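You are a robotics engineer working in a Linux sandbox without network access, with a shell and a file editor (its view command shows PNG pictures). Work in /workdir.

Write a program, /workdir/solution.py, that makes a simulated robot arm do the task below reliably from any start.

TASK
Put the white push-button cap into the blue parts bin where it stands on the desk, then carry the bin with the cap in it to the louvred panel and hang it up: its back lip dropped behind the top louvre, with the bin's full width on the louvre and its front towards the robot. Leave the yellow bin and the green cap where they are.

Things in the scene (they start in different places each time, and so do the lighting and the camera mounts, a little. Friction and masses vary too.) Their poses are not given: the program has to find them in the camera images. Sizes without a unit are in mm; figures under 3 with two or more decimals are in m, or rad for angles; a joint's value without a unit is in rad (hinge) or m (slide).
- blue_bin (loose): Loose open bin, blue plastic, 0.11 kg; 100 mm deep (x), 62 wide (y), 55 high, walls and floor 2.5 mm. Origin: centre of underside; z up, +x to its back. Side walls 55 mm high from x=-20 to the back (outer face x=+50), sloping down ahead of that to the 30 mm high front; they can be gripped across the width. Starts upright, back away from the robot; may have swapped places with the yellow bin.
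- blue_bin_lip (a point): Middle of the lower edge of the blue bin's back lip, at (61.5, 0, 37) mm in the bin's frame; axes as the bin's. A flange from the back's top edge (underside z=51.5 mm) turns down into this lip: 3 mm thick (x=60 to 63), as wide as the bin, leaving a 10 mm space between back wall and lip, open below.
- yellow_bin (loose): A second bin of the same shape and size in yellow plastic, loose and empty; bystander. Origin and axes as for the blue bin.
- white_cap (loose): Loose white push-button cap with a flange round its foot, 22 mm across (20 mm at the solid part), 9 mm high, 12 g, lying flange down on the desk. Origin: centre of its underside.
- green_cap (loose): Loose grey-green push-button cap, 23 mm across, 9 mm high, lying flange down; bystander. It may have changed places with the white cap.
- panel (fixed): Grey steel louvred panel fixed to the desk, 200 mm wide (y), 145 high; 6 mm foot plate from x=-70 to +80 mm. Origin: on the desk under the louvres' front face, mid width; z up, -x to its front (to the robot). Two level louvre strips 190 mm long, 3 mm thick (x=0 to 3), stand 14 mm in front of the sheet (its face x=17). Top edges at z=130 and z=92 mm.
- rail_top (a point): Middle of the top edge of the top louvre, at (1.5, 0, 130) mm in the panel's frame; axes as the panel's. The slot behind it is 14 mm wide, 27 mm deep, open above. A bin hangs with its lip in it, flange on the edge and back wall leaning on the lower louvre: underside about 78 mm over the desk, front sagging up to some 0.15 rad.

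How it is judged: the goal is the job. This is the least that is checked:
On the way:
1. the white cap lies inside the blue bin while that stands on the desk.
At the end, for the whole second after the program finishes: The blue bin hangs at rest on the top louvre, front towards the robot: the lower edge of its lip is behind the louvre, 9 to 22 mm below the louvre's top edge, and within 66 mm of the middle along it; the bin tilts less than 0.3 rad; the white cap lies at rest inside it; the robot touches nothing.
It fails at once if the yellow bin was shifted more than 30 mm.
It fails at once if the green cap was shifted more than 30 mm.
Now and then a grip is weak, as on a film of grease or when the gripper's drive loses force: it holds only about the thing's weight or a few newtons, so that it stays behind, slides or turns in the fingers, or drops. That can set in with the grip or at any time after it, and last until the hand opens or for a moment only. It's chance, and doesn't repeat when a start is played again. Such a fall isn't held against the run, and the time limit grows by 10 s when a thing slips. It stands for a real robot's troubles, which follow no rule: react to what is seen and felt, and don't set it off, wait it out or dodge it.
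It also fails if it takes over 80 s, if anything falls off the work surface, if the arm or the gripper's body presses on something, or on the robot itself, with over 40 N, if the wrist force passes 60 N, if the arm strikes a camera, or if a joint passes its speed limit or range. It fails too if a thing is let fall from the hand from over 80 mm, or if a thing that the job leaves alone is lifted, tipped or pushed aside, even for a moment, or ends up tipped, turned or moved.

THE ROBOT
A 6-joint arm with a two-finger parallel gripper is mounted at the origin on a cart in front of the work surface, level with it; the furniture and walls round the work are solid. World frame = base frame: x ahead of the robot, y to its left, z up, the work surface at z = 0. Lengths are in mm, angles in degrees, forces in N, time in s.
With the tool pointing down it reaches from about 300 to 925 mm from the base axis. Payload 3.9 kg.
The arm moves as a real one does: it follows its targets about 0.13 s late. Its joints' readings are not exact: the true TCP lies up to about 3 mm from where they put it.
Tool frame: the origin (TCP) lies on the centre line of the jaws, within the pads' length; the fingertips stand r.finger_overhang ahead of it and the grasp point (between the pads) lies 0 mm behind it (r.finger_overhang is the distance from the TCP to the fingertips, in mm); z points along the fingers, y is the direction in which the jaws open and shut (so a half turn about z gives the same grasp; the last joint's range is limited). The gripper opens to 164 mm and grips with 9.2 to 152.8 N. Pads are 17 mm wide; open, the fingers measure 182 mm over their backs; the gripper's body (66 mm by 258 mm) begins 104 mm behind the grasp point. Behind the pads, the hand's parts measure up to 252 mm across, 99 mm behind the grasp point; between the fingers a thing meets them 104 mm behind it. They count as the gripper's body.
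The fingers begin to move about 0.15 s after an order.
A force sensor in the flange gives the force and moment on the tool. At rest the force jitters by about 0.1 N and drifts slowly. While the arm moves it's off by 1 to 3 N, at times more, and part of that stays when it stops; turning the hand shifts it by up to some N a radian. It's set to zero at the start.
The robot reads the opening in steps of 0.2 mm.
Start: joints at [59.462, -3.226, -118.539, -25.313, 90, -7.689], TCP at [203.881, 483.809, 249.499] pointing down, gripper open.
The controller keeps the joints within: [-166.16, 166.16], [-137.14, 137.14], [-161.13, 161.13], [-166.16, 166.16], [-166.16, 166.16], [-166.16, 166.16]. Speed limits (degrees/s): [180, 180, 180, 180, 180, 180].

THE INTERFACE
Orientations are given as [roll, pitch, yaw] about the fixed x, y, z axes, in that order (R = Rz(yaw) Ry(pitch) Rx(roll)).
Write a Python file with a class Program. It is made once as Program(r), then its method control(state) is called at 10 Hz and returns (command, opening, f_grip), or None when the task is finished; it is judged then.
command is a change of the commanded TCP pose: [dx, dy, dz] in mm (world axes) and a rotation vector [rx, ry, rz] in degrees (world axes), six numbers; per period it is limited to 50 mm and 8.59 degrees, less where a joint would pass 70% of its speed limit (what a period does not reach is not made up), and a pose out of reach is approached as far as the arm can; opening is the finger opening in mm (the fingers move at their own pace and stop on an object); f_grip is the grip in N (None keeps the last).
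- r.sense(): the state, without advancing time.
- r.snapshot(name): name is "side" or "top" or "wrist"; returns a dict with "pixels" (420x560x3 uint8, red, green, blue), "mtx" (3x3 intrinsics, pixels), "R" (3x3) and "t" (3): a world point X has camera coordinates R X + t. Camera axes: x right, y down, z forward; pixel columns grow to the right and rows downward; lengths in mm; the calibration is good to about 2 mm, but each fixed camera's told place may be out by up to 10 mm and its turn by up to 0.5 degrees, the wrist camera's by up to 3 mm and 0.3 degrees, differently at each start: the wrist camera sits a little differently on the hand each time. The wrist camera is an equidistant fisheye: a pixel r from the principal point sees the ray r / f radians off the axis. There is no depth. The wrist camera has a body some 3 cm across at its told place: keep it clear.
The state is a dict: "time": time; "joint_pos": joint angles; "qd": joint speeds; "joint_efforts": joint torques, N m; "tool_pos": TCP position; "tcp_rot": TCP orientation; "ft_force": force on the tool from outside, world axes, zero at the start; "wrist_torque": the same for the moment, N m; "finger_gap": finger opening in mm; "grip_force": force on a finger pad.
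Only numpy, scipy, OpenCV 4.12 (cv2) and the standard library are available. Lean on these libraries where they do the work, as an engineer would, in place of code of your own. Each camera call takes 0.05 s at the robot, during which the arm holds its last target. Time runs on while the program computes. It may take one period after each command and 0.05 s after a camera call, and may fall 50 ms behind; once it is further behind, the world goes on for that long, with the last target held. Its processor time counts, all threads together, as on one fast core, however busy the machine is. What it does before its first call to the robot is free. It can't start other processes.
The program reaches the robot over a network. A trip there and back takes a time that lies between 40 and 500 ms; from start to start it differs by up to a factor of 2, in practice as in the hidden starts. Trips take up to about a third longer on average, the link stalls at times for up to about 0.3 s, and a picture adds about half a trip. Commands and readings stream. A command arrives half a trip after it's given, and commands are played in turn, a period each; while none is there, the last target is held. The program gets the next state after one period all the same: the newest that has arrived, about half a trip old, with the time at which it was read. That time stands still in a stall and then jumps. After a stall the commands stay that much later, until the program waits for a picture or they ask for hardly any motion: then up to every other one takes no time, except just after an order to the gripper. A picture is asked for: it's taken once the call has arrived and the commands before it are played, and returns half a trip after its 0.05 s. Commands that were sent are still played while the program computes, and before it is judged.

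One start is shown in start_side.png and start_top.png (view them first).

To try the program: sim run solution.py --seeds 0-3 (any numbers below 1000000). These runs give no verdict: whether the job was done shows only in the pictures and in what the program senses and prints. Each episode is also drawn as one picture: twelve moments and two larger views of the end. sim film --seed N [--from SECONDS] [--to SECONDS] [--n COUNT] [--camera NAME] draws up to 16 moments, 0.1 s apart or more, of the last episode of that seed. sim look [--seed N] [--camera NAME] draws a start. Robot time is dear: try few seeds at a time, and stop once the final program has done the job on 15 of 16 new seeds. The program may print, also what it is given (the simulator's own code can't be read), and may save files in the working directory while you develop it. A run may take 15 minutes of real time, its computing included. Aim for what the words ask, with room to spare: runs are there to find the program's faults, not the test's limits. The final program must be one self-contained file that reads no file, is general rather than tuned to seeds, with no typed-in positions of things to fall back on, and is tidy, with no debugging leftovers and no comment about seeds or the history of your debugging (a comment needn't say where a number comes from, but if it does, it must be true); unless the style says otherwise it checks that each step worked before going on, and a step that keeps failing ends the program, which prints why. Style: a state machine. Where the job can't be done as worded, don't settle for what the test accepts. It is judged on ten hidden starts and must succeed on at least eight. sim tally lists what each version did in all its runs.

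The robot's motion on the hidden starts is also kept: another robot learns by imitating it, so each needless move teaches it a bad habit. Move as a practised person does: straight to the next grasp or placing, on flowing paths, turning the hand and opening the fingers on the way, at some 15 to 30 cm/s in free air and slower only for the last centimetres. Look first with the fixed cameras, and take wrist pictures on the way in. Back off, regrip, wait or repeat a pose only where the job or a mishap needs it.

View /workdir/start_side.png

View /workdir/start_top.png

```bash
cd /workdir; ls -la; sim --help; sim run --help; sim look --help; sim film --help; nproc; python3 -c "import matplotlib; print('mpl')"
```

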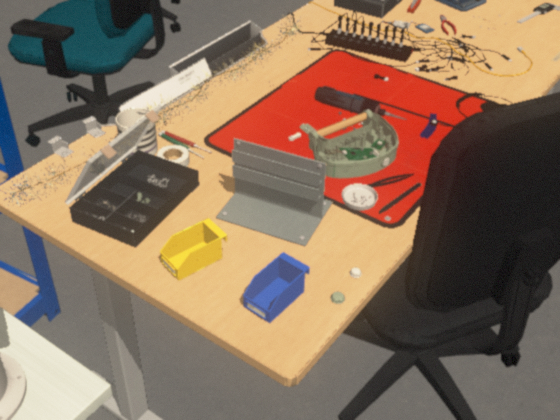

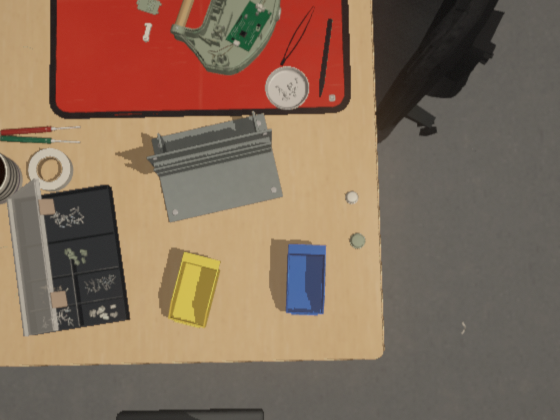

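```text
total 628
drwxr-xr-x  3 agent agent   4096 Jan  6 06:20 .
drwxr-xr-x 23 root  root    4096 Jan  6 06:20 ..
drwxr-xr-x  2 agent agent   4096 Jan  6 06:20 pics
-rw-r--r--  1 agent agent 377700 Jan  1  1970 start_side.png
-rw-r--r--  1 agent agent 247672 Jan  1  1970 start_top.png
usage: sim [-h] {run,look,film,tally} ...

positional arguments:
  {run,look,film,tally}

options:
  -h, --help            show this help message and exit
usage: sim run [-h] [--seeds SEEDS] [--film] program

positional arguments:
  program

options:
  -h, --help     show this help message and exit
  --seeds SEEDS
  --film
usage: sim look [-h] [--seed SEED] [--camera CAMERA]

options:
  -h, --help       show this help message and exit
  --seed SEED
  --camera CAMERA
usage: sim film [-h] [--seed SEED] [--from START] [--to STOP] [--n N]
                [--camera CAMERA]

options:
  -h, --help       show this help message and exit
  --seed SEED
  --from START
  --to STOP
  --n N
  --camera CAMERA
4
Traceback (most recent call last):
  File "<string>", line 1, in <module>
    import matplotlib; print('mpl')
    ^^^^^^^^^^^^^^^^^
ModuleNotFoundError: No module named 'matplotlib'
```

```bash
cd /workdir; for s in 1 2 3 4 5 6; do sim look --seed $s --camera top; done; sim look --seed 1 --camera wrist; ls -la . pics
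```

```text
picture: /workdir/pics/look_1.png
picture: /workdir/pics/look_2.png
picture: /workdir/pics/look_3.png
picture: /workdir/pics/look_4.png
picture: /workdir/pics/look_5.png
picture: /workdir/pics/look_6.png
picture: /workdir/pics/look_7.png
.:
total 628
drwxr-xr-x  3 agent agent   4096 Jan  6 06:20 .
drwxr-xr-x 23 root  root    4096 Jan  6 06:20 ..
drwxr-xr-x  2 agent agent   4096 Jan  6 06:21 pics
-rw-r--r--  1 agent agent 377700 Jan  1  1970 start_side.png
-rw-r--r--  1 agent agent 247672 Jan  1  1970 start_top.png

pics:
total 1744
drwxr-xr-x 2 agent agent   4096 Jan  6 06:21 .
drwxr-xr-x 3 agent agent   4096 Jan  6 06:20 ..
-rw-r--r-- 1 agent agent 242559 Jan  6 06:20 look_1.png
-rw-r--r-- 1 agent agent 249258 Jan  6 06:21 look_2.png
-rw-r--r-- 1 agent agent 243590 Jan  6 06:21 look_3.png
-rw-r--r-- 1 agent agent 249114 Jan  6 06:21 look_4.png
-rw-r--r-- 1 agent agent 248939 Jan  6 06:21 look_5.png
-rw-r--r-- 1 agent agent 241862 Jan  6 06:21 look_6.png
-rw-r--r-- 1 agent agent 289956 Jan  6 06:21 look_7.png
```

```bash
cd /workdir; mkdir -p dev data; python3 -c "
import cv2,numpy as np
I=[cv2.imread(f'pics/look_{i}.png') for i in range(1,7)]
cv2.imwrite('dev/m.png',np.vstack([np.hstack(I[:3]),np.hstack(I[3:])]))"
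```

View /workdir/dev/m.png

View /workdir/pics/look_7.png

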